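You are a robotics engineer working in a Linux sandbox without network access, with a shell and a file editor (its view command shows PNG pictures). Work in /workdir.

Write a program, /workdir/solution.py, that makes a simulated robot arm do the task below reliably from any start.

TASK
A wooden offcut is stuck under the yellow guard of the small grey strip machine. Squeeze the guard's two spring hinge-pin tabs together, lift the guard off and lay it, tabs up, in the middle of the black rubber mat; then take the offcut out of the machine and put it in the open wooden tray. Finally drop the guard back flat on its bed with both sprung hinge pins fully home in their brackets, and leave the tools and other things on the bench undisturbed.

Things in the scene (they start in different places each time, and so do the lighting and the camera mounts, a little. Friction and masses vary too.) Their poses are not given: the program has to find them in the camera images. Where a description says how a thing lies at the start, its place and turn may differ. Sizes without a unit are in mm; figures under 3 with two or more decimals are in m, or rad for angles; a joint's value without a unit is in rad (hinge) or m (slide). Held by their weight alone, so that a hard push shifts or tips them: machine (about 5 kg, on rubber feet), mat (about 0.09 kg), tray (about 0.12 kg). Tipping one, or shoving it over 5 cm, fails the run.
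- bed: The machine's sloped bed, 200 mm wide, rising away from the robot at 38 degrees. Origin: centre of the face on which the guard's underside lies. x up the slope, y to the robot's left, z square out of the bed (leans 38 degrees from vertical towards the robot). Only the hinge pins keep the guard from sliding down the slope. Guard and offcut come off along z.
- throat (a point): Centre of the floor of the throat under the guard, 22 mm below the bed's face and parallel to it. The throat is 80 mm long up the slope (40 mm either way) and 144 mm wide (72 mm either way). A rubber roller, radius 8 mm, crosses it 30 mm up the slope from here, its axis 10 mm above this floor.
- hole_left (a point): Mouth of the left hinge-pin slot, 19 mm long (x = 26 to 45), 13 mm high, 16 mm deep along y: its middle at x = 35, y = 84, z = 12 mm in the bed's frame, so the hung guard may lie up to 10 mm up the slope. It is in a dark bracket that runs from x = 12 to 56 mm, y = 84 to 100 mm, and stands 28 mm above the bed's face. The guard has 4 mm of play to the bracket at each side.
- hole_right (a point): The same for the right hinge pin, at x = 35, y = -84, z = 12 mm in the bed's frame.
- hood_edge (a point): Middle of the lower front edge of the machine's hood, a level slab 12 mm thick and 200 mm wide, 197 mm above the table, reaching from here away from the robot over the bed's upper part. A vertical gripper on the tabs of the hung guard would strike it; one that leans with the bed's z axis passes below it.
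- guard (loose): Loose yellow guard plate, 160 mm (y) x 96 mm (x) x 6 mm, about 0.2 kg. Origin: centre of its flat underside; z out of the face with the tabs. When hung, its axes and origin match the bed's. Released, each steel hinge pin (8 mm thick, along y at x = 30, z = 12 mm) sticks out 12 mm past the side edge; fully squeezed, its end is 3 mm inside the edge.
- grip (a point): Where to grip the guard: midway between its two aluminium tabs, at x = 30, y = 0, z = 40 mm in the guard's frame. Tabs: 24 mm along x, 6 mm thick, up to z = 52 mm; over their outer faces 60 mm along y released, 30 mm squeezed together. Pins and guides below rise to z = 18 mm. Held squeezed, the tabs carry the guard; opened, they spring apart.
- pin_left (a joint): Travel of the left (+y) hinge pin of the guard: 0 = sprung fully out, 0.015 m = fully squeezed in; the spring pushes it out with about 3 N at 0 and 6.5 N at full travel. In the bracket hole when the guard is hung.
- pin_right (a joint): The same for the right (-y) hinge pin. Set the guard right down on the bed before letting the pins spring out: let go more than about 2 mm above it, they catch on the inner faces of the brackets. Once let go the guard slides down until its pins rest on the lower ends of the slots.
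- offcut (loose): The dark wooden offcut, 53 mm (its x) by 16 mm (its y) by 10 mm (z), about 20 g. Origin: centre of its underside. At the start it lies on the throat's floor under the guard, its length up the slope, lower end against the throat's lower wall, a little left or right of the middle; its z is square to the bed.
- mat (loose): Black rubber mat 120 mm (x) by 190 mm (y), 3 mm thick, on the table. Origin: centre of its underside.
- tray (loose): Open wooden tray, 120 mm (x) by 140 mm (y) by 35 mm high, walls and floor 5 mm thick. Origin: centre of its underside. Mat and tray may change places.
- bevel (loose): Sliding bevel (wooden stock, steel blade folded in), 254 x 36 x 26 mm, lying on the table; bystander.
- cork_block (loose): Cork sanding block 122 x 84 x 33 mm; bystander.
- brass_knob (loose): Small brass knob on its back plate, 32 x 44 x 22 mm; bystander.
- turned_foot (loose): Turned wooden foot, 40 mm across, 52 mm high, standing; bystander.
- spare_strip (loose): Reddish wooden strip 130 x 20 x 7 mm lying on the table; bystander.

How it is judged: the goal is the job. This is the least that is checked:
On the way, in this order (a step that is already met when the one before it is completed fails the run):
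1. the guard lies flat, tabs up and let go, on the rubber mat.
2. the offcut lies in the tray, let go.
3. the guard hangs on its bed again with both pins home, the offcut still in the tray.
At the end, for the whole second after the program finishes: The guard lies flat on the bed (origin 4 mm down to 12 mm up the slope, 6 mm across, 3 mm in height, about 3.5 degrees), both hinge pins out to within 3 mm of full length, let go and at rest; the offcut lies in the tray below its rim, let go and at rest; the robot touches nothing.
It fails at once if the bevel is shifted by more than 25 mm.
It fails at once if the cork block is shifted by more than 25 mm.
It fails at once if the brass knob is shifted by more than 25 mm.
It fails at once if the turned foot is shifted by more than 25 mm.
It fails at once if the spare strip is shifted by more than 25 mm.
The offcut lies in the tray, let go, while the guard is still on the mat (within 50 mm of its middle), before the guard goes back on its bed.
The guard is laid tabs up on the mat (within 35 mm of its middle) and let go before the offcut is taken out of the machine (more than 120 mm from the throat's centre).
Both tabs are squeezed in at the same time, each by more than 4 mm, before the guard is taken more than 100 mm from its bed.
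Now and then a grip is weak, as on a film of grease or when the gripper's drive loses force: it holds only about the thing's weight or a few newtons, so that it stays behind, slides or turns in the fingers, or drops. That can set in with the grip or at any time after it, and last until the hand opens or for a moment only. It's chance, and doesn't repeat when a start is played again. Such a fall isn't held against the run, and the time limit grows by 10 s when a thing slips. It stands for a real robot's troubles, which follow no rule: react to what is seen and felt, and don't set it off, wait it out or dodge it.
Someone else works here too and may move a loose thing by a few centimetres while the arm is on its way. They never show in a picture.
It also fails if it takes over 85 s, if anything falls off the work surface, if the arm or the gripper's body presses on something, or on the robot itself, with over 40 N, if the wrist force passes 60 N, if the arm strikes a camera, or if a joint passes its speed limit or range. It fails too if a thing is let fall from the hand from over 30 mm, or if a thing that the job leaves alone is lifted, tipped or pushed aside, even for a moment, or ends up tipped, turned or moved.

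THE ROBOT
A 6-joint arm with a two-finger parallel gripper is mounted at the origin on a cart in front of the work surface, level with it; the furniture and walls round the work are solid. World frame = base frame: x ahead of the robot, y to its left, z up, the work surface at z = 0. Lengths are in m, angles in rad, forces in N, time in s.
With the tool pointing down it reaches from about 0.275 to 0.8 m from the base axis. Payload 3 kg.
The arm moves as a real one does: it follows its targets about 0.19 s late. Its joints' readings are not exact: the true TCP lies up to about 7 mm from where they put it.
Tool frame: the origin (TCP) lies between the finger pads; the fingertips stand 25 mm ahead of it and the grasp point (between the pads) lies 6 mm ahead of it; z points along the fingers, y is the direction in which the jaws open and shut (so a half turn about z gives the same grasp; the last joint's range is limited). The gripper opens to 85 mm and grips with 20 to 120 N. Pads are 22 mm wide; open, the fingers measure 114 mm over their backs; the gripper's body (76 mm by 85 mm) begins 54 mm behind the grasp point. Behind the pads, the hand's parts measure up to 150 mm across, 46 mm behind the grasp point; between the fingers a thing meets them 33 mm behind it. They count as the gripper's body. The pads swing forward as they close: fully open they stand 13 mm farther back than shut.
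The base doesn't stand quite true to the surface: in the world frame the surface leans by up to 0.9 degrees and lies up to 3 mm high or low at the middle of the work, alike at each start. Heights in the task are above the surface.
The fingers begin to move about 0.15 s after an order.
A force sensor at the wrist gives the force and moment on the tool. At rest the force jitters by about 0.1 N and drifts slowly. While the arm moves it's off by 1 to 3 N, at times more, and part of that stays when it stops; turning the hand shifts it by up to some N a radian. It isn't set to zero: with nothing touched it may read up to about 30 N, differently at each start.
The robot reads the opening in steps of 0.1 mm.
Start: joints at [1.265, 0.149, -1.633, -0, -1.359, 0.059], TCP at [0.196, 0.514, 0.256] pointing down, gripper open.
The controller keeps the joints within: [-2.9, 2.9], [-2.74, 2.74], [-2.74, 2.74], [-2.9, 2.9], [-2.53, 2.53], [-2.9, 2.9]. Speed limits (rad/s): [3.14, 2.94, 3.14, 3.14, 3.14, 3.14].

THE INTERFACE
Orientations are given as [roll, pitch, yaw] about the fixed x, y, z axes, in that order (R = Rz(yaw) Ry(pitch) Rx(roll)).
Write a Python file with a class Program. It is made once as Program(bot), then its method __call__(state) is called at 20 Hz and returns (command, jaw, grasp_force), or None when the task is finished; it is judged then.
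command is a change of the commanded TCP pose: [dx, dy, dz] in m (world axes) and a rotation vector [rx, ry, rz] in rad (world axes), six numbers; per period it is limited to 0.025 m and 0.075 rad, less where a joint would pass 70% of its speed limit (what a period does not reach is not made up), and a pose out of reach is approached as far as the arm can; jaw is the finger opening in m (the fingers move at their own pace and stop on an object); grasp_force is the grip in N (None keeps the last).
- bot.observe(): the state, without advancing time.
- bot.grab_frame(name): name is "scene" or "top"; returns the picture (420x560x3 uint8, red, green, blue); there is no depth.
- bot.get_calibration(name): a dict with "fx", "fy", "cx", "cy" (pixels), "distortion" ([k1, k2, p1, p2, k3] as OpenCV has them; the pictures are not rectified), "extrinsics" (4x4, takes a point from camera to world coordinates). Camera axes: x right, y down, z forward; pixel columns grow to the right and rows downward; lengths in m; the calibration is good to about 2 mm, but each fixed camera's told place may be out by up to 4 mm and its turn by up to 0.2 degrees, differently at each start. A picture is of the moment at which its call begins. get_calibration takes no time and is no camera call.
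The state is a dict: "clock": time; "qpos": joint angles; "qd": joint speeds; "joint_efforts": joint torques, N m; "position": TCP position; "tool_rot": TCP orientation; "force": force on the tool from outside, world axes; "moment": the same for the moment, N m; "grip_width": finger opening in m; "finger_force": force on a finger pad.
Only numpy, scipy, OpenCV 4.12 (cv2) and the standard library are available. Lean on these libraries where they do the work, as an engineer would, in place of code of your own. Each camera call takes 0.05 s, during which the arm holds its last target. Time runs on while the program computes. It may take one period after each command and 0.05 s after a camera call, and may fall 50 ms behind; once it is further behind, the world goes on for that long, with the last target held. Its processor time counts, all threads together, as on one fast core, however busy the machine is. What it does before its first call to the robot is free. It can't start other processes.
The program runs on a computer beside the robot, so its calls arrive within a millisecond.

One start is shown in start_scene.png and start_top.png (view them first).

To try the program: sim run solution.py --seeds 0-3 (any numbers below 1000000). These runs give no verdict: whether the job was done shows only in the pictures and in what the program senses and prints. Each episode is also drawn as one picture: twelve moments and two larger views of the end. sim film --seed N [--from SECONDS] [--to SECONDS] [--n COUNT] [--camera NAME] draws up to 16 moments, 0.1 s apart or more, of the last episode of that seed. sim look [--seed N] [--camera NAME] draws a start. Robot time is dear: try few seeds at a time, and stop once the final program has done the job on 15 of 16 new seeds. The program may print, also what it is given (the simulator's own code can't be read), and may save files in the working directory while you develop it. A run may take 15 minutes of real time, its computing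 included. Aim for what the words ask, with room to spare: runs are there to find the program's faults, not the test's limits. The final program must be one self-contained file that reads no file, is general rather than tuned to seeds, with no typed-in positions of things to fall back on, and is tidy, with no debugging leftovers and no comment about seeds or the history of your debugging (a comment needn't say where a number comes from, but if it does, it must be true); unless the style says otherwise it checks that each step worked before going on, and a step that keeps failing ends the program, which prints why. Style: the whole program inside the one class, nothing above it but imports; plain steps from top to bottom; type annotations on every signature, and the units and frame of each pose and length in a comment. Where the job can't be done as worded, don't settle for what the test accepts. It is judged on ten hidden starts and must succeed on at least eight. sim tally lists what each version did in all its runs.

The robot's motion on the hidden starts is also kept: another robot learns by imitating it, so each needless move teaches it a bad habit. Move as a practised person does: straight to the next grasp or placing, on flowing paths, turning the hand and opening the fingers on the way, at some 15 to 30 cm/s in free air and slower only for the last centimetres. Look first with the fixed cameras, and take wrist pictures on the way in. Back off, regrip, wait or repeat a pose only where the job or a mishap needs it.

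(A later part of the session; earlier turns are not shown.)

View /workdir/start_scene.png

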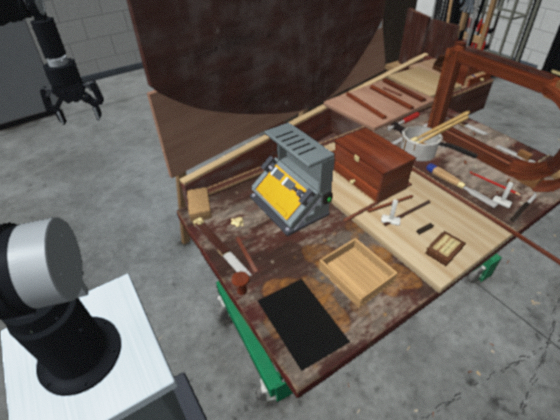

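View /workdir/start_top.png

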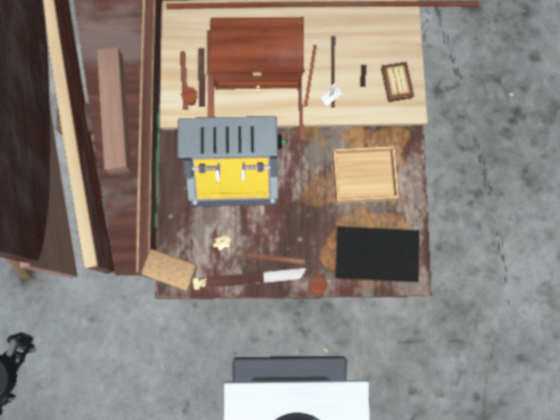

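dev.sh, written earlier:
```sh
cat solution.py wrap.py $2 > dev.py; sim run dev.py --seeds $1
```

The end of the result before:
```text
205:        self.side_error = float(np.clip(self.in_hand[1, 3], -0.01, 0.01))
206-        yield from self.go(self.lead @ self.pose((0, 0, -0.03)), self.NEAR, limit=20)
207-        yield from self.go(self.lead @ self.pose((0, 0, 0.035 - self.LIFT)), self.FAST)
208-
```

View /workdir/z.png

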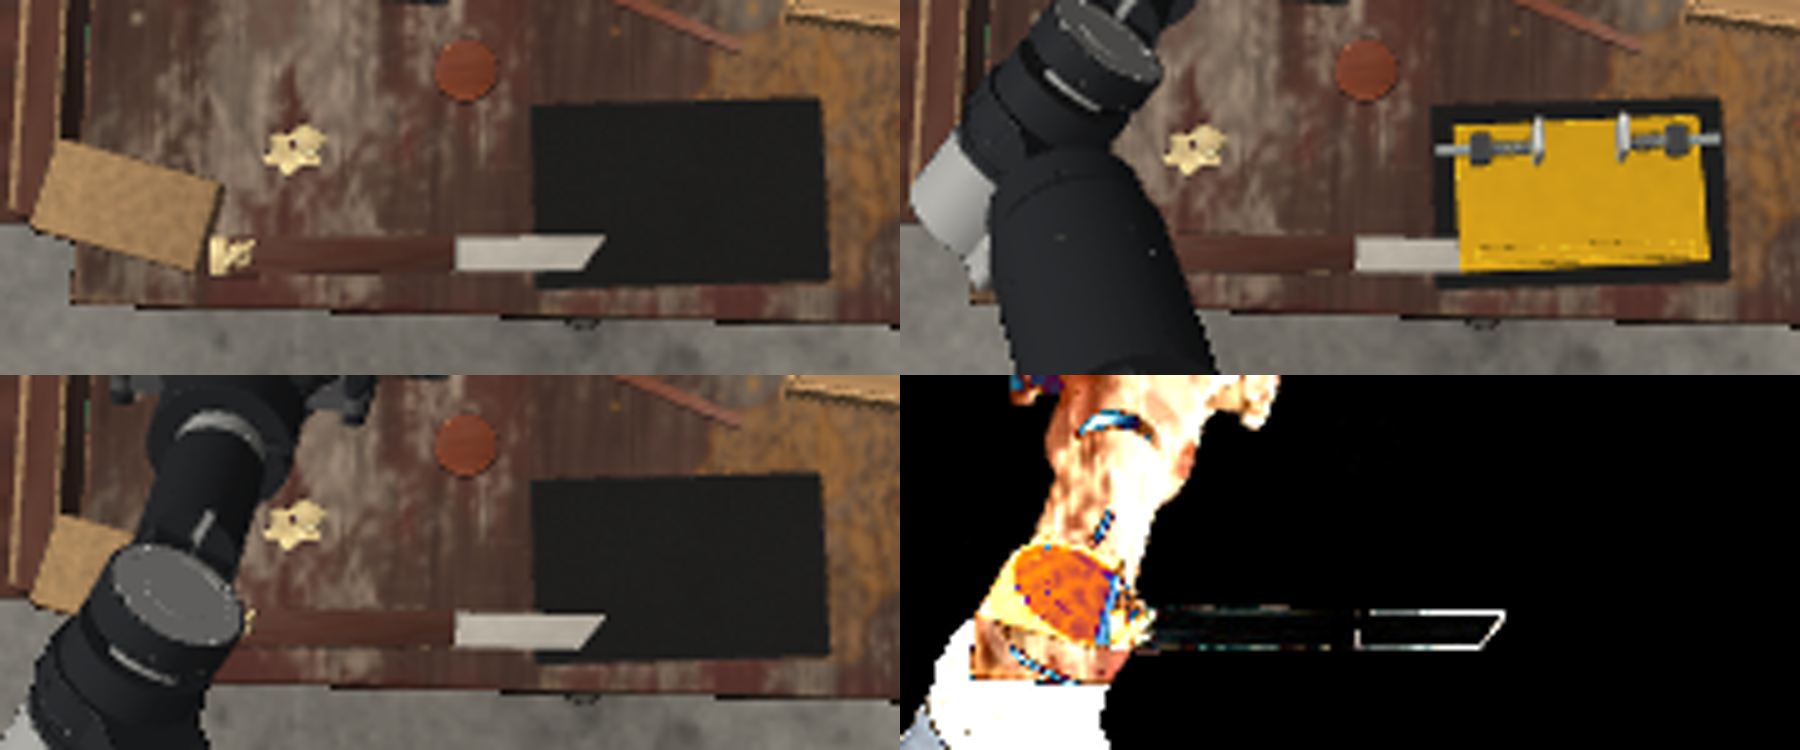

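```bash
cd /workdir && sed -n 1,430p solution.py
```

```bash
cd /workdir && sed -n 430,830p solution.py
```

```bash
cd /workdir && cat dev.sh quiet.py replay.py ld.py ed.py; ls; ls logs; sim tally | tail -30
```

```text
import contextlib
import itertools
from collections import deque
from typing import Any, Callable, Iterable, Iterator, NamedTuple, Optional, Sequence

import cv2
import numpy as np
from scipy.optimize import approx_fprime
from scipy.spatial.transform import Rotation


class Program:
    """Lays the machine's guard on the mat, puts the offcut in the tray and hangs the guard again.

    Lengths are in m, angles in rad and forces in N, except that boxes() takes its limits in mm.
    A pose is a 4x4 matrix in the world frame unless its comment names another frame.
    The bed, guard, mat and offcut frames are those of the task; the tray's is at its rim.
    Whatever takes robot time is a generator that yields one command per period.
    """

    PERIOD = 0.05                              # s
    FAST, NEAR, CREEP = 0.26, 0.12, 0.009      # m/s: free air, last centimetres, feeling for contact
    TURN_RATE = 1.0                            # rad/s
    TRIES = 4                                  # per step of the job
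    SLOPE = np.radians(38)                     # of the bed
    BED_HEIGHT = 0.064                         # m, bed origin above the table
    LIFT = 0.07                                # m along a thing's z: clears brackets, tray and tools
    GRIP_HEIGHT = 0.047                        # m, TCP in the guard's z: fingertips clear the pins
    HANG_SHIFT = 0.005                         # m up the bed's x: pins in the middle of their slots
    GRIP_FORCE = 20.0                          # N; light, so the pads slide before a press gets hard
    OPENINGS = {"guard": (0.022, 0.066), "offcut": (0.003, 0.022)}  # m, while the thing is held
    DOWN = np.diag([1.0, -1.0, -1.0, 1.0])     # tool pose in a thing's frame, fingers along its -z
    # Per joint: axis index, sense, and the offset (m, in the turned link's frame) to the next one.
    LINKS = ((2, 1, (0, 0.018, 0.283)), (1, 1, (0, 0, 0.3768)), (1, -1, (0, 0, 0.5043)),
             (2, 1, (0, -0.0504, 0)), (1, -1, (0, 0, 0.2936)), (2, 1, (0, 0, 0)))

    class Mishap(Exception):
        """A check failed; the message says which."""

    class View(NamedTuple):
        camera: str
        image: np.ndarray   # undistorted, RGB
        tool: np.ndarray    # tool pose when the picture was taken
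        robot: np.ndarray   # 1 where the robot may hide the scene

    def __init__(self, bot: Any) -> None:
        cv2.setNumThreads(1)
        self.bot = bot
        self.state = bot.observe()
        self.projection, self.undistortion = {}, {}  # per camera; 3x4, world (m) to pixels
        for camera in ("scene", "top"):
            cal = bot.get_calibration(camera)
            lens = np.array([[cal["fx"], 0, cal["cx"]], [0, cal["fy"], cal["cy"]], [0, 0, 1]])
            self.projection[camera] = lens @ np.linalg.inv(cal["extrinsics"])[:3]
            self.undistortion[camera] = cv2.initUndistortRectifyMap(
                lens, np.asarray(cal["distortion"]), None, lens, (560, 420), cv2.CV_16SC2)

        # The planned tool pose (lead) runs along straight legs; the mean of its trail is sent.
        self.lead = self.sent = self.tool()
        self.trail = deque([self.lead] * 6, maxlen=6)
        self.sent_joints = np.array(self.state["qpos"])
        self.sent_at = np.inf                # s, clock at the last command
        self.jaw = 0.085                     # m
        self.forces = deque(maxlen=10)       # N, world axes: the latest wrist forces
        self.free_force = np.array(self.state["force"])  # the reading before the last contact

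        self.views = []                      # pictures taken since the last command
        self.background, self.tray_colour, self.hood_picture = {}, {}, None  # for later comparison
        self.bed = self.guard = self.mat = self.tray = self.offcut = None  # poses as the cameras see them
        self.guard_in_doubt = False          # a mishap may have moved it
        self.holding = None                  # "guard", "offcut" or None
        self.in_hand = np.eye(4)             # pose of the held guard in the tool frame
        self.side_error = 0.0                # m along the jaws, between the cameras and the arm
        self.script = self.job()

    def __call__(self, state: dict) -> Optional[tuple]:
        self.state = state
        self.forces.append(np.array(state["force"]))
        return next(self.script, None)

    # ------------------------------------------------------------------ the job

    def job(self) -> Iterator[tuple]:
        try:
            self.survey()
        except self.Mishap as mishap:
            print(f"Stopping: {mishap}.")
            return
        for step in (self.guard_to_mat, self.offcut_to_tray, self.guard_to_bed):
            for attempt in range(1, self.TRIES + 1):
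                try:
                    yield from step()
                    break
                except self.Mishap as mishap:
                    print(f"{step.__name__}, try {attempt}: {mishap}.")
                    yield from self.back_off()
            else:
                print(f"Stopping: {step.__name__} failed {self.TRIES} times.")
                return
        print("Done: the offcut is in the tray and the guard hangs with both pins home.")

    def survey(self) -> None:
        """Find the bed (by its hung guard), the mat and the tray; make both cameras agree."""
        views = self.look()
        top = views[1]
        place = self.on_plane(top.camera, self.yellow_centre(top), self.BED_HEIGHT)
        on_table = (0.1, 0.1, 1e-5, 1e-4, 1e-4, 1, 1e-5)
        self.bed = self.fit_guard([top], self.pose(place, (0, -self.SLOPE, 0)), on_table)[0]
        fits = [self.fit_guard([view], self.bed, on_table, blurs=(2, 1)) for view in views]
        if max(misfit for *_, misfit in fits) > 0.1:
            raise self.Mishap("the guard is not seen hanging on the machine")
        self.bed = self.guard = self.between(fits[0][0], fits[1][0], 0.6)
        for view, (seen, *_) in zip(views, fits):
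            self.projection[view.camera] = self.projection[view.camera] @ self.pose((seen - self.bed)[:3, 3])
        self.hood_picture = self.hood_patch(top, 0.0)
        self.mat, self.tray = self.find_mat([top]), self.find_tray([top])
        for view in views:
            self.background[view.camera] = view.image.copy()
            floor = self.rectify(view.camera, view.image, self.tray_floor(), (0.025, 0.025), 0.005)
            self.tray_colour[view.camera] = np.median(floor, axis=(0, 1))

    def guard_to_mat(self) -> Iterator[tuple]:
        """Step 1, checked on the way to the throat, when the arm no longer hides the mat."""
        if self.holding is None:
            yield from self.pick_guard()
        yield from self.lay_guard()
        self.offcut = self.find_offcut(self.throat(), (0.03, 0.07))
        yield from self.travel(self.over_offcut(self.throat() if self.offcut is None else self.offcut, 0.09))
        self.mat = self.find_mat(self.look())
        self.guard = self.see_guard(self.guard)
        on_mat = self.difference(self.mat, self.guard)
        if np.linalg.norm(on_mat[:2]) > 0.025 or np.linalg.norm(on_mat[3:5]) > 0.17:
            raise self.Mishap("the guard does not lie flat in the middle of the mat")
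        self.refresh_background()

    def offcut_to_tray(self) -> Iterator[tuple]:
        """Step 2, checked as the hand leaves the tray."""
        if self.holding is None:
            offcut, self.offcut = self.offcut, None  # another try has to look for it anew
            if offcut is None:
                offcut = yield from self.locate_offcut()
                if self.in_tray(offcut):
                    return
                yield from self.travel(self.over_offcut(offcut, 0.09))
            yield from self.pick_offcut(offcut)
        yield from self.lay_offcut()
        # The fingers clear the view of the tray's floor just as the hand sets off for the guard.
        way = self.difference(self.lead, self.over_guard(self.LIFT))
        yield from self.go(self.shifted(self.lead, way * 0.065 / np.linalg.norm(way[:3])), self.FAST)
        if self.find_offcut(self.tray_floor(), (0.035, 0.04), 0.3) is None:
            raise self.Mishap("the offcut is not seen in the tray")

    def guard_to_bed(self) -> Iterator[tuple]:
        """Step 3, checked once the hand has drawn back. A guard that has slipped is gripped anew on the mat."""
        if self.holding == "guard" and not self.guard_held_true():
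            yield from self.lay_guard()
        if self.holding is None:
            yield from self.pick_guard()
        yield from self.hang_guard()
        yield from self.settle(0.01)
        self.guard = self.see_guard(self.bed)
        pins_free = (0.003, 0.003, 0.003, 0.03, 0.03, 0.03, 0.01)
        _, pins, _ = self.fit_guard(self.look(), self.guard, pins_free, blurs=(2, 1))
        x, y, z, *turn = self.difference(np.eye(4), np.linalg.inv(self.bed) @ self.guard)  # bed frame
        if pins.max() > 0.004:
            raise self.Mishap("a hinge pin is not home")
        if not -0.004 < x < 0.012 or abs(y) > 0.006 or abs(z) > 0.0035 or np.linalg.norm(turn) > 0.06:
            raise self.Mishap("the guard does not lie flat on its bed")
        yield from self.settle(0.002)

    def back_off(self) -> Iterator[tuple]:
        """After a mishap: stop, draw back along the fingers if the hand is low, and feel what it holds."""
        held, self.holding, self.guard_in_doubt = self.holding, None, True
        self.halt()
        self.forces.clear()
        rise = np.clip(0.15 - self.lead[2, 3], 0, 0.09) / max(0.5, -self.lead[2, 2])  # m along the fingers
        try:
            yield from self.go(self.lead @ self.pose((0, 0, -rise)), self.NEAR, limit=30)
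        except self.Mishap:
            self.halt()
        yield from self.wait(0.35)
        self.holding = held
        if not self.still_held():
            self.holding, self.jaw = None, 0.048

    # ---------------------------------------------------------------- the guard

    def pick_guard(self) -> Iterator[tuple]:
        self.jaw = 0.085
        if self.guard_in_doubt:
            self.guard, self.guard_in_doubt = (yield from self.locate_guard()), False
        yield from self.travel(self.over_guard(self.LIFT))
        yield from self.go(self.over_guard(0.03), 0.15)
        self.follow_machine()
        planned, self.guard = self.guard, self.see_guard(self.guard)
        if np.linalg.norm((self.guard - planned)[:3, 3]) > 0.006:
            yield from self.go(self.over_guard(0.035), self.NEAR)
        yield from self.go(self.over_guard(0.008), self.NEAR)
        yield from self.go(self.over_guard(0), 0.05)
        yield from self.settle(0.004)
        yield from self.squeeze_tabs()
        self.holding = "guard"
        self.in_hand = np.linalg.inv(self.over_guard(0.002)) @ self.guard
        self.see_held_guard()
        self.side_error = float(np.clip(self.in_hand[1, 3], -0.01, 0.01))
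        yield from self.go(self.lead @ self.pose((0, 0, -0.03)), self.NEAR, limit=20)
        yield from self.go(self.lead @ self.pose((0, 0, 0.035 - self.LIFT)), self.FAST)

    def squeeze_tabs(self) -> Iterator[tuple]:
        """Close on the tabs, drawing back as the pads swing forward and giving way sideways."""
        self.free_force = self.forces[-1]
        self.jaw = 0.015
        yield from self.go(self.lead @ self.pose((0, 0, -0.005)), 0.025, limit=np.inf)
        for _ in range(30):
            push = self.lead[:3, 1] @ (self.forces[-1] - self.free_force)
            if abs(push) > 6:
                self.lead = self.lead @ self.pose((0, np.clip(push * 5e-5, -0.0008, 0.0008), 0))
            elif self.state["grip_width"] < 0.032:
                break
            yield self.command()
        self.forces.clear()
        if not 0.025 < self.state["grip_width"] < 0.032:
            yield from self.open_hand(0.085)
            raise self.Mishap("the tabs were not squeezed together")

    def lay_guard(self) -> Iterator[tuple]:
        yield from self.travel(self.carrying(self.mat, 0.09))
        self.see_held_guard()
        self.mat = self.find_mat(self.look())
        yield from self.go(self.carrying(self.mat, 0.045), 0.15)
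        self.see_held_guard()
        planned, self.mat = self.mat, self.find_mat(self.look())
        if self.mat is not planned:
            yield from self.go(self.carrying(self.mat, 0.045), self.NEAR)
        yield from self.go(self.carrying(self.mat, 0.020), self.NEAR)
        yield from self.go(self.carrying(self.mat, 0.005 if self.guard_held_true() else 0.012), 0.06)
        yield from self.touch(self.carrying(self.mat, -0.025))
        self.see_held_guard()
        self.guard = self.tool() @ self.in_hand
        if self.guard[2, 3] > 0.025:
            raise self.Mishap("the guard stopped short of the mat")
        yield from self.release_tabs()

    def hang_guard(self) -> Iterator[tuple]:
        def over_bed(height: float) -> np.ndarray:
            """Tool pose with the guard at this height (m) along the bed's z."""
            return self.carrying(self.bed @ self.pose((self.HANG_SHIFT, 0, 0)), height)

        yield from self.travel(over_bed(self.LIFT))
        yield from self.go(over_bed(0.048), self.NEAR)
        yield from self.go(over_bed(0.036), 0.04)
        self.follow_machine()
        self.see_held_guard()
        if not self.guard_held_true():
            raise self.Mishap("the guard has slipped in the fingers")
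        yield from self.go(over_bed(0.032), 0.04, limit=7)
        yield from self.go(over_bed(0.0035), 0.07, limit=7)
        yield from self.touch(over_bed(-0.008))
        self.see_held_guard()
        self.guard = self.tool() @ self.in_hand
        x, y, z = np.linalg.solve(self.bed, self.guard[:, 3])[:3]  # bed frame
        if not 0 < x < 0.011 or abs(y) > 0.006 or z > 0.005:
            raise self.Mishap("the guard is not seated between the brackets")
        yield from self.release_tabs()

    def release_tabs(self) -> Iterator[tuple]:
        """Ease the grip, press the guard flat with the sliding pads, then let the pins spring out."""
        self.holding, self.jaw = None, 0.037
        try:
            yield from self.go(self.lead @ self.pose((0, 0, 0.005)), 0.016, limit=20)
        except self.Mishap:
            self.halt()
        yield from self.open_hand(0.08)
        yield from self.go(self.lead @ self.pose((0, 0, -0.03)), 0.15)
        yield from self.go(self.lead @ self.pose((0, 0, -0.06)), self.FAST)

    def over_guard(self, height: float) -> np.ndarray:
        """Tool pose at this height (m, along the guard's z) above the grip on its tabs."""
        return self.guard @ self.pose((0.030, self.side_error, self.GRIP_HEIGHT + height)) @ self.DOWN

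    def carrying(self, support: np.ndarray, height: float) -> np.ndarray:
        """Tool pose that holds the guard at this height (m) along the z of a support's pose.

        The hand leans to make up for a guard that has turned in the fingers, but only so far.
        """
        grip = np.linalg.inv(self.in_hand)  # tool pose in the guard's frame
        pitch = self.difference(self.DOWN, grip)[4]
        droop = pitch - np.clip(pitch, -0.45, 0.45)
        return support @ self.shifted(grip, np.array([0, 0, height + 0.078 * np.sin(abs(droop)), 0, -droop, 0]))

    def guard_held_true(self) -> bool:
        """Are the pins fully in and the guard square enough in the hand to pass under the hood?"""
        x, _, z, *turn = self.difference(self.DOWN, np.linalg.inv(self.in_hand))  # the tool in the guard's frame
        return (self.state["grip_width"] < 0.033 and np.linalg.norm(turn) < 0.11
                and abs(x - 0.030) < 0.011 and z < self.GRIP_HEIGHT + 0.016)

    # --------------------------------------------------------------- the offcut

    def pick_offcut(self, offcut: np.ndarray) -> Iterator[tuple]:
        """From above the offcut's pose: feel for the floor beside it, grip it and lift it along its z."""
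        self.jaw = 0.048
        yield from self.go(self.over_offcut(offcut, 0.045), 0.15)
        seen = self.find_offcut(offcut, (0.03, 0.055))
        if seen is not None and abs(np.linalg.solve(offcut, seen[:, 3])[1]) > 0.007:
            offcut = seen
            yield from self.go(self.over_offcut(offcut, 0.035), self.NEAR)
        yield from self.go(self.over_offcut(offcut, 0.020), self.NEAR)
        gap = 0.005 if offcut[2, 3] > 0.02 else 0.013  # m; what a fallen offcut lies on is not known
        yield from self.go(self.over_offcut(offcut, gap), 0.05)
        yield from self.go(self.over_offcut(offcut, gap - 0.002), self.CREEP)
        self.jaw = 0.031  # from here on the closing pads hardly swing forward into the floor
        yield from self.touch(self.over_offcut(offcut, -0.012), rebound=0.003)
        yield from self.wait(0.15)
        self.jaw = 0.0
        yield from self.wait(0.8, lambda: self.state["grip_width"] < 0.017)
        yield from self.wait(0.05)
        if self.state["grip_width"] > 0.017:
            yield from self.open_hand(0.04)
            raise self.Mishap("the fingers closed on something wider than the offcut")
        self.holding = "offcut"
        self.halt()
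        self.forces.clear()
        yield from self.go(self.pose(offcut[:3, :3] @ (0.002, 0, 0.025)) @ self.lead, self.NEAR, limit=40)
        yield from self.go(self.pose(offcut[:3, :3] @ (0, 0, 0.055)) @ self.lead, self.FAST, limit=40)

    def lay_offcut(self) -> Iterator[tuple]:
        def over_tray(height: float) -> np.ndarray:
            """Tool pose with the fingertips at this height (m) above the tray's floor."""
            return self.tray_floor() @ self.pose((0, 0, height + 0.025)) @ self.DOWN

        yield from self.travel(over_tray(0.085))
        self.tray = self.find_tray(self.look())
        yield from self.go(over_tray(0.05), 0.15)
        planned, self.tray = self.tray, self.find_tray(self.look())
        if self.tray is not planned:
            yield from self.go(over_tray(0.05), self.NEAR)
        yield from self.go(over_tray(0.022), self.NEAR)
        yield from self.go(over_tray(0.007), 0.05)
        if (yield from self.touch(over_tray(0.004), rebound=0.004)):
            yield from self.wait(0.25)  # fingers that open on the floor would drag the tray
        yield from self.open_hand(0.036)
        yield from self.go(over_tray(0.105), self.FAST)

    def tray_floor(self) -> np.ndarray:
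        """Pose of the middle of the tray's floor."""
        return self.tray @ self.pose((0, 0, -0.030))

    def in_tray(self, offcut: np.ndarray) -> bool:
        place = np.linalg.solve(self.tray_floor(), offcut[:, 3])[:3]  # m from the middle of the tray's floor
        return bool((np.abs(place) < (0.05, 0.06, 0.02)).all())

    def throat(self) -> np.ndarray:
        """Pose of an offcut on the throat's floor, midway across and against the lower wall."""
        return self.bed @ self.pose((-0.0135, 0, -0.022))

    def over_offcut(self, offcut: np.ndarray, height: float) -> np.ndarray:
        """Tool pose with the fingertips at this height (m) along the z of the offcut's pose.

        On the slope the hand stands a little more upright than the bed's z axis,
        which keeps the wrist away from its singular, stretched-out posture.
        """
        upright = 0.29 * np.cross(offcut[:3, 2], (0, 0, 1))  # rotation vector, world
        tips = self.shifted(offcut @ self.pose((0.002, self.side_error, height)), np.r_[0, 0, 0, upright])
        return tips @ self.DOWN @ self.pose((0, 0, -0.025))

    # ------------------------------------------------------------------- motion

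    def travel(self, goal: np.ndarray) -> Iterator[tuple]:
        """Go to a tool pose at full speed, round the machine's front corner if that is in the way."""
        machine = self.machine()
        start, end = (np.linalg.solve(machine, pose[:, 3])[:3] for pose in (self.lead, goal))  # machine frame
        inner, outer = sorted((start, end), key=lambda point: abs(point[1]))
        if abs(inner[1]) < 0.17 < abs(outer[1]) and outer[0] > -0.06:
            corner = np.array([-0.075, np.sign(outer[1]) * 0.21, (start[2] + end[2]) / 2])  # machine frame
            before, after = np.linalg.norm(corner - start), np.linalg.norm(end - corner)
            via = self.between(self.lead, goal, before / (before + after))
            via[:3, 3] = self.apply(machine, corner)
            yield from self.go(via, self.FAST)
        yield from self.go(goal, self.FAST)

    def go(self, goal: np.ndarray, speed: float, limit: float = 12) -> Iterator[tuple]:
        """Lead straight to a tool pose at speed (m/s); the arm follows and flows into the next leg.

        Raises a mishap on a sudden force above limit (N) or on losing the held thing.
        """
        start, step = self.lead, self.difference(self.lead, goal)
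        duration = max(np.linalg.norm(step[:3]) / speed, np.linalg.norm(step[3:]) / self.TURN_RATE)
        for share in np.linspace(0, 1, round(duration / self.PERIOD) + 1)[1:]:
            if not self.still_held():
                raise self.Mishap(f"the {self.holding} is not in the fingers")
            load = self.state["force"] - self.free_force  # small after the jolt of leaving a contact
            if min(np.linalg.norm(self.jolt()), np.linalg.norm(load)) > limit:
                raise self.Mishap("the hand met something on its way")
            self.lead = self.shifted(start, share * step)
            if self.bot.observe()["clock"] - self.sent_at > 1.5 * self.PERIOD:
                self.sent_at = np.inf  # make up a period that was spent on pictures
                self.trail.append(self.lead)
            else:
                yield self.command()
        self.lead = goal

    def touch(self, goal: np.ndarray, rebound: float = 0.0) -> Iterator[tuple]:
        """Creep towards a tool pose until contact, stop rebound (m) short of it; return whether it touched."""
        way = goal[:3, 3] - self.lead[:3, 3]
        way /= np.linalg.norm(way)
        for command in itertools.chain(self.go(goal, self.CREEP, limit=np.inf), self.settle(0.001)):
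            yield command
            if -way @ self.jolt() > 4:
                self.free_force = self.forces[-1] - self.jolt()
                self.halt(-rebound * way)
                yield self.command()
                self.forces.clear()
                return True
        return False

    def open_hand(self, opening: float) -> Iterator[tuple]:
        """Open the jaws to opening (m) and wait until they are nearly there."""
        self.holding, self.jaw = None, opening
        yield from self.wait(1.0, lambda: self.state["grip_width"] > opening - 0.018)
        self.forces.clear()

    def settle(self, tolerance: float) -> Iterator[tuple]:
        """Let the TCP come within tolerance (m) of the lead."""
        yield from self.wait(0.8, lambda: np.linalg.norm(self.state["position"] - self.lead[:3, 3]) < tolerance)

    def wait(self, seconds: float, done: Callable[[], bool] = lambda: False) -> Iterator[tuple]:
        """Keep the lead where it is until done, for this long at most."""
        for _ in range(round(seconds / self.PERIOD)):
            if done():
                return
```

```text
                return
            yield self.command()

    def halt(self, offset: Sequence[float] = (0, 0, 0)) -> None:
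        """Make the tool's present pose, plus an offset (m, world), the target."""
        self.lead = self.pose(offset) @ self.tool()
        self.trail.extend([self.lead] * self.trail.maxlen)

    def jolt(self) -> np.ndarray:
        """Change of the wrist force over the last third of a second (N, world axes)."""
        if len(self.forces) < 2:
            return np.zeros(3)
        return self.forces[-1] - np.median(list(self.forces)[:-1][:5], axis=0)

    def still_held(self) -> bool:
        narrowest, widest = self.OPENINGS.get(self.holding, (-np.inf, np.inf))
        return narrowest < self.state["grip_width"] < widest

    def command(self) -> tuple:
        """One period's step to the smoothed lead, kept within the tool and joint speed limits."""
        self.trail.append(self.lead)
        trail = np.array(self.trail)
        target = self.pose(trail[:, :3, 3].mean(axis=0), Rotation.from_matrix(trail[:, :3, :3]).mean().as_rotvec())
        step = self.difference(self.sent, target)
        frames = self.link_frames(self.sent_joints)
        axes = np.array([sense * frame[:3, axis] for frame, (axis, sense, _) in zip(frames, self.LINKS)])
        pivots = np.vstack([np.zeros(3), frames[:-1, :3, 3]])
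        to_joints = np.linalg.pinv(np.hstack([np.cross(axes, frames[-1, :3, 3] - pivots), axes]).T)
        step /= max(1, np.linalg.norm(step[:3]) / 0.024, np.linalg.norm(step[3:]) / 0.072,
                    np.abs(to_joints @ step).max() / 0.09)
        self.sent = self.shifted(self.sent, step)
        self.sent_joints += to_joints @ self.difference(frames[-1] @ self.pose(turn=(0, 0, np.pi)), self.sent)
        self.sent_at, self.views = self.bot.observe()["clock"], []
        return step, self.jaw, self.GRIP_FORCE

    # ----------------------------------------------------------------- pictures

    def look(self) -> list:
        """The scene and top views, taken at most once between two commands."""
        if not self.views:
            for camera, maps in self.undistortion.items():
                self.state = self.bot.observe()
                image = cv2.remap(self.bot.grab_frame(camera), *maps, cv2.INTER_LINEAR)
                self.views.append(self.View(camera, np.float32(image), self.tool(), self.robot_mask(camera, image)))
        return self.views

    def lookouts(self) -> Iterator[Iterable[tuple]]:
        """Moves that between them clear the view of the whole bench; the first is to stay put."""
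        yield ()
        goals = (self.mat @ self.pose((0, 0, 0.18)) @ self.DOWN, self.bed @ self.pose((0.03, 0, 0.17)) @ self.DOWN)
        for goal in sorted(goals, key=lambda pose: -np.linalg.norm((pose - self.lead)[:3, 3])):
            yield itertools.chain(self.travel(goal), self.settle(0.05))

    def robot_mask(self, camera: str, image: np.ndarray) -> np.ndarray:
        """Pixels covered by the arm's outline, or dark ones within the hand's."""
        frames, half = self.link_frames(self.state["qpos"]), 500 * self.state["grip_width"]  # half opening, mm
        hand = self.boxes((-19, 19, -half - 24, half + 24, -15, 32), (-28, 28, -82, 82, -85, -15),
                          (-48, 48, -52, 52, -160, -45))  # fingers, knuckles and body; tool frame
        arm = np.vstack([self.apply(self.tool(), self.boxes((-40, 40, -40, 40, -300, -120))),
                         self.apply(frames[3], self.boxes((-55, 55, -55, 140, -70, 55))),
                         self.apply(frames[2], self.boxes((-58, 58, -58, 58, -560, -60)))])
        dark = cv2.dilate((image[..., 0] < 110).astype(np.uint8), np.ones((5, 5)))
        return self.outline(camera, arm) | (self.outline(camera, self.apply(self.tool(), hand)) & dark)

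    def visible(self, view: View) -> np.ndarray:
        """1 where neither the robot nor the machine's hood or brackets can be in the way."""
        hidden = view.robot
        if self.bed is not None:
            hood = self.apply(self.machine(), self.boxes((11, 98, -103, 103, 130, 147)))
            brackets = self.apply(self.bed, self.boxes((10, 58, 83, 101, 0, 30), (10, 58, -101, -83, 0, 30)))
            hidden = hidden | self.outline(view.camera, np.vstack([hood, brackets]))
        return (1 - hidden).astype(np.float32)

    def outline(self, camera: str, boxes: np.ndarray) -> np.ndarray:
        """Mask of the pixels that boxes (corners in m, world) cover."""
        mask = np.zeros((420, 560), np.uint8)
        for corners in self.project(camera, boxes):
            cv2.fillConvexPoly(mask, cv2.convexHull(np.round(corners).astype(np.int32)), 1)
        return mask

    def rectify(self, camera: str, image: np.ndarray, plane: np.ndarray, half: Sequence[float],
                cell: float) -> np.ndarray:
        """The picture as it falls on the xy plane of a pose: +-half (m; x, y) in cells (m); columns are x."""
        columns, rows = np.round(np.array(half) / cell).astype(int)
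        grid = np.array([[cell, 0, -columns * cell], [0, cell, -rows * cell], [0, 0, 0], [0, 0, 1]])
        return cv2.warpPerspective(image, self.projection[camera] @ plane @ grid, (2 * columns + 1, 2 * rows + 1),
                                   flags=cv2.INTER_LINEAR | cv2.WARP_INVERSE_MAP)

    # ------------------------------------------------------- finding the machine

    def machine(self) -> np.ndarray:
        """The machine's frame: at the bed's origin, but level."""
        return self.bed @ self.pose(turn=(0, self.SLOPE, 0))

    def machine_box(self) -> np.ndarray:
        """Corners (m, world) of a box round the machine's bed and throat."""
        return self.apply(self.bed, self.boxes((-58, 62, -100, 100, -26, 8)))

    def hood(self) -> np.ndarray:
        """Pose of the middle of the hood's slotted top."""
        return self.machine() @ self.pose((0.055, 0, 0.209 - self.BED_HEIGHT))

    def hood_patch(self, view: View, margin: float) -> np.ndarray:
        """Picture of the hood's top and a margin (m) round it, in cells of 2 mm."""
        return self.rectify(view.camera, view.image[..., 2], self.hood(), (0.036 + margin, 0.096 + margin), 0.002)

    def follow_machine(self) -> None:
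        """Update the bed's pose if the hood is in plain view and has shifted since the survey."""
        patch = self.hood_patch(self.look()[1], 0.05)
        corner = cv2.minMaxLoc(cv2.matchTemplate(patch, self.hood_picture, cv2.TM_CCOEFF_NORMED))[3]
        try:
            match, warp = cv2.findTransformECC(self.hood_picture, patch, np.float32(np.c_[np.eye(2), corner]),
                                               cv2.MOTION_EUCLIDEAN)
        except cv2.error:
            return
        shift = 0.002 * (warp @ (18, 48, 1) - (43, 73))  # of the patches' centres; m, hood frame
        turn = np.arctan2(warp[1, 0], warp[0, 0])
        if match > 0.9 and (np.linalg.norm(shift) > 0.002 or abs(turn) > 0.01):
            self.bed = self.hood() @ self.pose((*shift, 0), (0, 0, turn)) @ np.linalg.inv(self.hood()) @ self.bed

    # --------------------------------------------------------- finding the guard

    def locate_guard(self) -> Iterator[tuple]:
        """Return the guard's pose: near where it was last seen or, if it has fallen, anywhere."""
        with contextlib.suppress(self.Mishap):
            return self.see_guard(self.guard)
        for lookout in self.lookouts():
            yield from lookout
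            with contextlib.suppress(self.Mishap):
                views = self.look()
                point = cv2.triangulatePoints(*self.projection.values(), *map(self.yellow_centre, views)).ravel()
                guesses = [self.pose(point[:3] / point[3], (0, 0, yaw)) @ self.pose(turn=(0, pitch, 0))
                           for yaw in np.radians(np.arange(-135, 181, 45)) for pitch in (0, -0.5)]
                fits = [self.fit_guard(views, guess, (0.1,) * 3 + (0.5, 0.5, 1, 1e-5), blurs=(6,)) for guess in guesses]
                return self.see_guard(min(fits, key=lambda fit: fit[2])[0])
        raise self.Mishap("the guard is not seen lying tabs up")

    def see_guard(self, expected: np.ndarray) -> np.ndarray:
        """Pose of the loose guard, which should lie within a few centimetres of the expected pose."""
        pose, _, misfit = self.fit_guard(self.look(), expected, (0.05, 0.05, 0.01, 0.1, 0.1, 0.5, 0.003))
        if misfit > 0.06:
            raise self.Mishap("the guard is not where it should be")
        return self.squared(pose)

    def squared(self, guard: np.ndarray) -> np.ndarray:
        """The guard's pose, made exactly parallel to the table or the bed if it nearly is."""
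        for normal in (np.array([0, 0, 1.0]), self.bed[:3, 2]):
            if guard[:3, 2] @ normal > np.cos(0.08):
                return self.shifted(guard, np.r_[0, 0, 0, np.cross(guard[:3, 2], normal)])
        return guard

    def see_held_guard(self) -> None:
        """Update the guard's pose in the hand; between flat pads it can only slide and pitch."""
        pins = np.clip((0.060 - self.state["grip_width"]) / 2, 0, 0.015)
        spread = (0.01, 0.003, 0.01, 1e-3, 0.3, 1e-3, 1e-5)
        pose, _, misfit = self.fit_guard(self.look(), self.in_hand, spread, True, pins)
        if misfit > 0.15:
            raise self.Mishap("the guard is not seen in the hand")
        if np.linalg.norm(self.difference(self.DOWN, pose)[3:]) < 0.065:  # within the fit's own error
            pose[:3, :3] = self.DOWN[:3, :3]
        self.in_hand = pose

    @staticmethod
    def is_yellow(image: np.ndarray) -> np.ndarray:
        red, green, blue = cv2.split(image)
        return ((green - blue > 0.52 * (green + 10)) & (green > 0.72 * red)).astype(np.uint8)

    def yellow_centre(self, view: View) -> np.ndarray:
        """Pixel at the centre of the largest yellow patch."""
        mask = cv2.morphologyEx(self.is_yellow(view.image), cv2.MORPH_OPEN, np.ones((3, 3)))
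        count, _, stats, centres = cv2.connectedComponentsWithStats(mask)
        if count < 2 or stats[1:, cv2.CC_STAT_AREA].max() < 500:
            raise self.Mishap("the guard is not in sight")
        return centres[1 + stats[1:, cv2.CC_STAT_AREA].argmax()]

    def yellow_share(self, image: np.ndarray) -> np.ndarray:
        """How much of each pixel the guard's paint covers, 0 to 1, whatever lies behind it."""
        mask, chroma = self.is_yellow(image), image[..., 1] - image[..., 2]
        low, high = cv2.erode(chroma, np.ones((5, 5))), cv2.dilate(chroma, np.ones((5, 5)))
        rim = cv2.morphologyEx(mask, cv2.MORPH_GRADIENT, np.ones((3, 3))) & (high - low > 35)
        return np.where(rim, (chroma - low) / (high - low + 1), mask).astype(np.float32)

    def fit_guard(self, views: list, guess: np.ndarray, spread: Sequence[float], held: bool = False,
                  pins: float = 0.0, blurs: Sequence[int] = (6, 3, 1)) -> tuple:
        """Fit a drawing of the guard to the yellow in the views, from coarse blurs (pixels) to fine.

        guess is a pose in the world frame, or in the tool frame if held. spread is how far the
        guard may be from it: shift (m) and turn (rad) in that frame's axes, and pin travel (m).
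        Returns the pose in the same frame, both pins' travel (m) and the misfit (0 is perfect).
        """
        unit = np.array([0.001] * 3 + [0.015] * 3 + [0.001] * 2)
        prior = 3 * (unit / np.r_[spread, spread[-1]]) ** 2
        plate_and_guides = self.boxes((-47.7, 47.7, -79.7, 79.7, 5, 6), (21.5, 38.5, 57, 69, 6, 18),
                                      (21.5, 38.5, -69, -57, 6, 18))  # guard frame
        tab_and_pin = self.boxes((18, 42, 24, 30, 10, 52), (26.3, 33.7, 30, 92, 8.3, 15.7))
        crops = []
        for view in views:
            frame = view.tool if held else np.eye(4)
            pixels = self.project(view.camera, self.apply(frame @ guess, plate_and_guides[0]))
            low = np.clip(pixels.min(axis=0) - 4 * blurs[0], 0, (550, 410)).astype(int)
            high = np.clip(pixels.max(axis=0) + 4 * blurs[0], low + 10, (560, 420)).astype(int)
            window = np.s_[low[1]:high[1], low[0]:high[0]]
            crops.append((view.camera, frame, low, self.yellow_share(view.image[window]), self.visible(view)[window]))

        def residual(x: np.ndarray, blur: int) -> np.ndarray:
            left, right = (tab_and_pin - (0, travel, 0) for travel in pins + (x * unit)[6:])
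            parts = np.vstack([plate_and_guides, left, right * (1, -1, 1)])
            parts = self.apply(self.shifted(guess, (x * unit)[:6]), parts)
            errors = []
            for camera, frame, low, yellow, visible in crops:
                canvas = np.zeros((4 * yellow.shape[0], 4 * yellow.shape[1]), np.uint8)
                pixels = (self.project(camera, self.apply(frame, parts)) - low) * 4 + 1.5
                for i, corners in enumerate(np.round(16 * pixels).astype(np.int32)):
                    cv2.fillConvexPoly(canvas, cv2.convexHull(corners), 255 * (i == 0), cv2.LINE_8, 4)
                drawn = cv2.resize(canvas, yellow.shape[::-1], interpolation=cv2.INTER_AREA) / np.float32(255)
                error = (cv2.GaussianBlur(drawn, (0, 0), 0.7) - yellow) * visible
                errors.append(blur * cv2.GaussianBlur(error, (0, 0), blur)[::blur, ::blur].ravel())
            return np.concatenate(errors)

        x = np.zeros(8)
        for blur in blurs:
            for _ in range(5):
                jacobian = approx_fprime(x, residual, max(1, blur / 2), blur)
                error = residual(x, blur)
                weighted = jacobian.T / (1 + (error / (0.4 * blur)) ** 2)
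                step = np.linalg.solve(weighted @ jacobian + np.diag(prior), weighted @ error + prior * x)
                x -= step
                if np.abs(step).max() < 0.7 * blur:
                    break
        area = sum((yellow * visible).sum() for *_, yellow, visible in crops)
        misfit = ((residual(x, 1) ** 2).sum() + 5) / (area + 5)
        return self.shifted(guess, (x * unit)[:6]), pins + (x * unit)[6:], float(misfit)

    # ------------------------------------------ finding the mat, tray and offcut

    def find_mat(self, views: list) -> np.ndarray:
        """Pose of the mat. Evidence is +1 for pixels that look like it, -1 for others, 0 if hidden."""
        evidence = {}
        for view in views:
            red, green, blue = cv2.split(cv2.blur(view.image, (3, 3)))
            # The guard's glow tints the mat yellow; the bench's dark patches are red instead.
            black = (red < 90) & (blue < 62) & (np.abs(red - 2 * green + blue) < 8)
            guard = cv2.dilate(self.is_yellow(view.image), np.ones((7, 7)))
            evidence[view.camera] = np.float32(2 * black - 1) * self.visible(view) * (1 - guard)
        return self.track("mat", evidence, (0.120, 0.190), 0.003, self.mat)

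    def find_tray(self, views: list) -> np.ndarray:
        """Pose of the tray, from its bright floor and rim with the shaded walls between them filled in."""
        evidence = {}
        for view in views:
            red, green, blue = cv2.split(view.image)
            colour = self.tray_colour.get(view.camera, (200, 165, 125))
            pale_wood = (green > 0.8 * colour[1]) & (red - blue > 0.7 * (colour[0] - colour[2])) & (blue > 0.52 * green)
            filled = cv2.morphologyEx(np.float32(pale_wood), cv2.MORPH_CLOSE, np.ones((11, 11)))
            evidence[view.camera] = (2 * filled - 1) * self.visible(view)
        return self.track("tray", evidence, (0.120, 0.140), 0.035, self.tray)

    def workspace(self, height: float) -> tuple:
        """The region to search within the arm's reach: a level pose at this height (m) and +-x, y (m)."""
        return self.pose((0.5, 0, height)), (0.24, 0.37)

    def track(self, name: str, evidence: dict, size: tuple, height: float, last: Optional[np.ndarray]) -> np.ndarray:
        """Pose of a level rectangle (size and height in m): anywhere at first, later near the last pose.

        The last pose itself is returned unless another one fits clearly better.
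        """
        if last is None:
            pose, score = self.find_rectangle(evidence, size, *self.workspace(height), np.arange(-90, 90, 5), 0.003)
            if score < 0.7:
                raise self.Mishap(f"the {name} is not in sight")
            return pose
        pose, score = self.find_rectangle(evidence, size, last, (0.054, 0.054), np.arange(-20, 21, 5), 0.003)
        unmoved = self.find_rectangle(evidence, size, last, (0.006, 0.006), [0], 0.003)[1]
        return pose if score > max(0.2, unmoved + 0.07) else last

    def refresh_background(self) -> None:
        """Note how the bench round the machine looks now, so that a fallen offcut will stand out."""
        for view in self.look():
            clear = (view.robot | self.outline(view.camera, self.machine_box())) == 0
            self.background[view.camera][clear] = view.image[clear]

    def locate_offcut(self) -> Iterator[tuple]:
        """Return the offcut's pose: in the tray, in the throat or fallen on the bench."""
        for lookout in self.lookouts():
            yield from lookout
            self.tray = self.find_tray(self.look())
            places = (self.tray_floor(), (0.045, 0.055)), (self.throat(), (0.03, 0.07)), self.workspace(0.002)
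            for floor, reach in places:
                offcut = self.find_offcut(floor, reach)
                if offcut is not None:
                    return offcut
        raise self.Mishap("the offcut is not in sight")

    def find_offcut(self, floor: np.ndarray, reach: tuple, least_score: float = 0.45) -> Optional[np.ndarray]:
        """Pose of the offcut on the xy plane of a floor's pose, within reach (m; x, y) of its origin."""
        roller = self.apply(self.bed, self.boxes((20, 42, -74, 74, -22, -2)))
        ignored = roller if floor[2, 3] > 0.02 else self.machine_box()
        evidence = {}
        for view in self.look():
            red, green, blue = cv2.split(cv2.blur(view.image, (3, 3)))
            brown = (green < 80) & (red - blue > 2) & (red - 2 * green + blue < 7)  # the bench is redder
            brown = cv2.dilate(cv2.medianBlur(np.uint8(brown), 3), np.ones((5, 5)))
            # Darker than before, and more so than its surroundings: that leaves out the arm's soft shadow.
            before = cv2.blur(self.background[view.camera][..., 0], (3, 3))
            darkening = np.uint8(np.clip(128 + 50 * np.log((before + 1) / (red + 1)), 0, 255))
            new = cv2.subtract(darkening, cv2.medianBlur(darkening, 25)) > 7
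            dark_wood = brown * new * (view.image[..., 1] < 115)
            evidence[view.camera] = dark_wood * self.visible(view) * (1 - self.outline(view.camera, ignored))
        top = self.pose((0, 0, 0.008))
        pose, score = self.find_rectangle(evidence, (0.053, 0.016), floor @ top, reach, np.arange(-75, 91, 15), 0.002)
        if score < least_score:
            return None
        patches = [self.rectify(camera, image, pose, (0.034, 0.016), 0.001) for camera, image in evidence.items()]
        blob = cv2.moments(sum(patches))
        centre = (np.array([blob["m10"], blob["m01"]]) / blob["m00"] - (34, 16)) / 1000  # m in the found pose's frame
        turn = np.arctan2(2 * blob["mu11"], blob["mu20"] - blob["mu02"]) / 2
        pose = pose @ self.pose((*centre, 0), (0, 0, turn)) @ np.linalg.inv(top)
        if pose[:3, 0] @ floor[:3, 0] > np.cos(0.14):  # a smaller turn than this cannot be told from none
            pose[:3, :3] = floor[:3, :3]
        return pose

    def find_rectangle(self, evidence: dict, size: tuple, plane: np.ndarray, reach: tuple,
                       turns: Iterable[float], cell: float) -> tuple:
        """Best place on a plane for a rectangle with evidence inside it and none just outside.

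        size, reach and cell are in m along the plane's x and y, turns in degrees about its z.
        Returns the rectangle's pose and its score, about 1 for each camera that sees all of it.
        """
        half = np.array(reach) + np.hypot(*size) / 2 + 5 * cell
        flat = sum(self.rectify(camera, image, plane, half, cell) for camera, image in evidence.items())
        centre = (np.array(flat.shape[::-1]) - 1) / 2
        columns, rows = np.round(centre - np.array(reach) / cell).astype(int)
        found = []
        for turn in turns:
            kernel = np.zeros((2 * min(rows, columns) + 1,) * 2, np.float32)
            for grow, weight in ((8, -1), (0, 1)):
                corners = cv2.boxPoints(((len(kernel) // 2,) * 2, tuple(np.array(size) / cell - 1 + grow), float(turn)))
                cv2.fillConvexPoly(kernel, np.round(16 * corners).astype(np.int32), weight, cv2.LINE_8, 4)
            scores = cv2.matchTemplate(flat, kernel, cv2.TM_CCORR) / (kernel > 0).sum()
            _, score, _, corner = cv2.minMaxLoc(scores)
            found.append((score, turn, (np.array(corner) + len(kernel) // 2 - centre) * cell))
        score, turn, place = max(found, key=lambda result: result[0])
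        return plane @ self.pose((*place, 0), (0, 0, np.radians(turn))), score

    # ----------------------------------------------------------------- geometry

    def tool(self) -> np.ndarray:
        """The tool's pose as the arm reads it."""
        return self.pose(self.state["position"], Rotation.from_euler("xyz", self.state["tool_rot"]).as_rotvec())

    def link_frames(self, joints: np.ndarray) -> np.ndarray:
        """Poses of the far ends of the six links."""
        links = [self.pose(turn=np.eye(3)[axis] * sense * angle) @ self.pose(offset)
                 for (axis, sense, offset), angle in zip(self.LINKS, joints)]
        return np.array(list(itertools.accumulate(links, np.matmul)))

    def project(self, camera: str, points: np.ndarray) -> np.ndarray:
        """Pixels of points (m, world)."""
        rays = self.apply(self.projection[camera], points)
        return rays[..., :2] / np.maximum(rays[..., 2:], 0.05)

    def on_plane(self, camera: str, pixel: np.ndarray, height: float) -> np.ndarray:
        """The point (m, world) that a pixel shows at a height (m)."""
        x, y, w = np.linalg.solve((self.projection[camera] @ self.pose((0, 0, height)))[:, [0, 1, 3]], (*pixel, 1))
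        return np.array([x / w, y / w, height])

    @staticmethod
    def pose(place: Sequence[float] = (0, 0, 0), turn: Sequence[float] = (0, 0, 0)) -> np.ndarray:
        """Pose from a place (m) and a rotation vector (rad)."""
        pose = np.eye(4)
        pose[:3, :3], pose[:3, 3] = cv2.Rodrigues(np.array(turn, float))[0], place
        return pose

    @staticmethod
    def difference(start: np.ndarray, end: np.ndarray) -> np.ndarray:
        """Shift (m) and rotation vector (rad) from one pose to another, in their frame's axes."""
        return np.r_[end[:3, 3] - start[:3, 3], Rotation.from_matrix(end[:3, :3] @ start[:3, :3].T).as_rotvec()]

    def shifted(self, pose: np.ndarray, step: np.ndarray) -> np.ndarray:
        """A pose moved by a difference()."""
        result = self.pose(turn=step[3:]) @ pose
        result[:3, 3] = pose[:3, 3] + step[:3]
        return result

    def between(self, start: np.ndarray, end: np.ndarray, share: float) -> np.ndarray:
        return self.shifted(start, share * self.difference(start, end))

    @staticmethod
    def apply(transform: np.ndarray, points: np.ndarray) -> np.ndarray:
        return points @ transform[:3, :3].T + transform[:3, 3]

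    @staticmethod
    def boxes(*limits: Sequence[float]) -> np.ndarray:
        """Corners (m) of boxes given as (x0, x1, y0, y1, z0, z1) in mm."""
        return np.array([list(itertools.product(box[:2], box[2:4], box[4:])) for box in limits]) / 1000
```

```text
cat solution.py wrap.py $2 > dev.py; sim run dev.py --seeds $1
VERBOSE=False
_fo=Program.find_offcut
Program.find_offcut=lambda s,*a: Base.find_offcut(s,*a)
_bo=Base.back_off
def bo(s):
    s.say('back_off',s.state['position']*1000,s.state['grip_width']);yield from _bo(s)
Base.back_off=bo
from off import *
from ld import load
class RB:
    def __init__(s,st,cal): s.st,s.cal=st,cal
    def observe(s): return s.st
    def get_calibration(s,n): return s.cal[n]
def replay(k):
    log,L,cal=load(k);p=Program(RB(log[0][0],cal));p.e=[];o=p.find_rectangle
    def fr(*a):
        r=o(*a);p.e.append(r);return r
    p.find_rectangle=fr
    for i,l in enumerate(L):
        p.state=min((x[0] for x in log),key=lambda s:abs(s['clock']-l[0]))
        p.views=[p.View(n,im.astype(np.float32),t,m) for n,im,t,m in l[1]];p.e.clear()
        if i==0:p.survey()
        yield i,p
if __name__=='__main__':
  rng=np.random.default_rng(0)
  for k in sys.argv[1:]:
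    for i,p in replay(k):
        if i==7:p.refresh_background()
        if i<5 or i>15:continue
        t0=p.tray;t=p.find_tray(p.views);a=rng.uniform(0,7);p.tray=t0@p.pose((.03*np.cos(a),.03*np.sin(a),0),(0,0,.1));t2=p.find_tray(p.views);p.tray=t0
        o=[]
        for fl,re in((p.throat(),(.03,.07)),(p.tray_floor(),(.045,.055)),(p.pose((.5,0,.002)),(.22,.35))):
            r=p.find_offcut(fl,re);d=None if r is None else p.difference(np.eye(4),np.linalg.inv(fl)@r)[[0,1,5]]*[1e3,1e3,57.3];o.append('%.2f %s'%(p.e[-1][1],d))
        print(k,i,'tray',(t-t0)[:2,3]*1e3,(t2-t0)[:2,3]*1e3,'%.2f'%p.e[0][1],'|',' | '.join(o))
import pickle
def load(k):
    f=open('logs/%03d.pkl'%int(k),'rb');d={'log':[],'look':[],'cal':[]}
    try:
        while 1: a,b=pickle.load(f);d[a].append(b)
    except Exception: pass
    return d['log'],d['look'],d['cal'][0]
class Ed:
    def __init__(s,f='solution.py'): s.f=f;s.s=open(f).read()
    def rep(s,a,b):
        assert s.s.count(a)==1,(s.s.count(a),a); s.s=s.s.replace(a,b)
    def cut(s,a,b,new):
        i=s.s.index(a);j=s.s.index(b,i);s.s=s.s[:i]+new+s.s[j:]
    def save(s): open(s.f,'w').write(s.s)
G.npy
all_scene.png
all_top.png
cap.py
col.py
data
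dev.py
dev.sh
ed.py
h.png
ik.py
inj.py
inj1.py
kfit.py
kin.py
ld.py
logs
off.py
off2.py
pics
proto.py
proto2.py
quiet.py
replay.py
show.py
solution.py
start_scene.png
start_top.png
t3.py
t4.py
v.py
v2.py
wrap.py
z.png
z1.png
z2.png
001.pkl
002.pkl
003.pkl
004.pkl
005.pkl
006.pkl
007.pkl
008.pkl
009.pkl
010.pkl
011.pkl
012.pkl
013.pkl
014.pkl
015.pkl
016.pkl
017.pkl
018.pkl
019.pkl
020.pkl
021.pkl
022.pkl
023.pkl
024.pkl
025.pkl
026.pkl
027.pkl
028.pkl
029.pkl
030.pkl
031.pkl
kin.pkl
versions 1-1: 12 runs
version 2, kin.py: 1 runs, on seeds 0; peak wrist force 1 N, highest fall 0 mm, largest shift of a thing to be left alone 0 mm
version 3, dev.py: 1 runs, on seeds 0; peak wrist force 60 N, highest fall 0 mm, largest shift of a thing to be left alone 0 mm
version 4, dev.py: 1 runs, on seeds 0; peak wrist force 60 N, highest fall 0 mm, largest shift of a thing to be left alone 0 mm
version 5, dev.py: 1 runs, on seeds 0; peak wrist force 60 N, highest fall 1 mm, largest shift of a thing to be left alone 77 mm
version 6, dev.py: 1 runs, on seeds 0; peak wrist force 41 N, highest fall 1 mm, largest shift of a thing to be left alone 0 mm
version 7, dev.py: 3 runs, on seeds 1-3; peak wrist force 58 N, highest fall 5 mm, largest shift of a thing to be left alone 0 mm
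version 8, dev.py: 4 runs, on seeds 3-6; peak wrist force 39 N, highest fall 2 mm, largest shift of a thing to be left alone 0 mm
version 9, dev.py: 4 runs, on seeds 7-10; peak wrist force 38 N, highest fall 509 mm, largest shift of a thing to be left alone 791 mm
version 10, dev.py: 12 runs, on seeds 11-22; peak wrist force 40 N, highest fall 3 mm, largest shift of a thing to be left alone 0 mm
version 11, dev.py: 4 runs, on seeds 23-26; peak wrist force 42 N, highest fall 72 mm, largest shift of a thing to be left alone 36 mm
version 12, solution.py as it stands: 16 runs, on seeds 100-115; peak wrist force 40 N, highest fall 3 mm, largest shift of a thing to be left alone 4 mm
version 13, dev.py: 1 runs, on seeds 100; peak wrist force 31 N, highest fall 1 mm, largest shift of a thing to be left alone 0 mm
```

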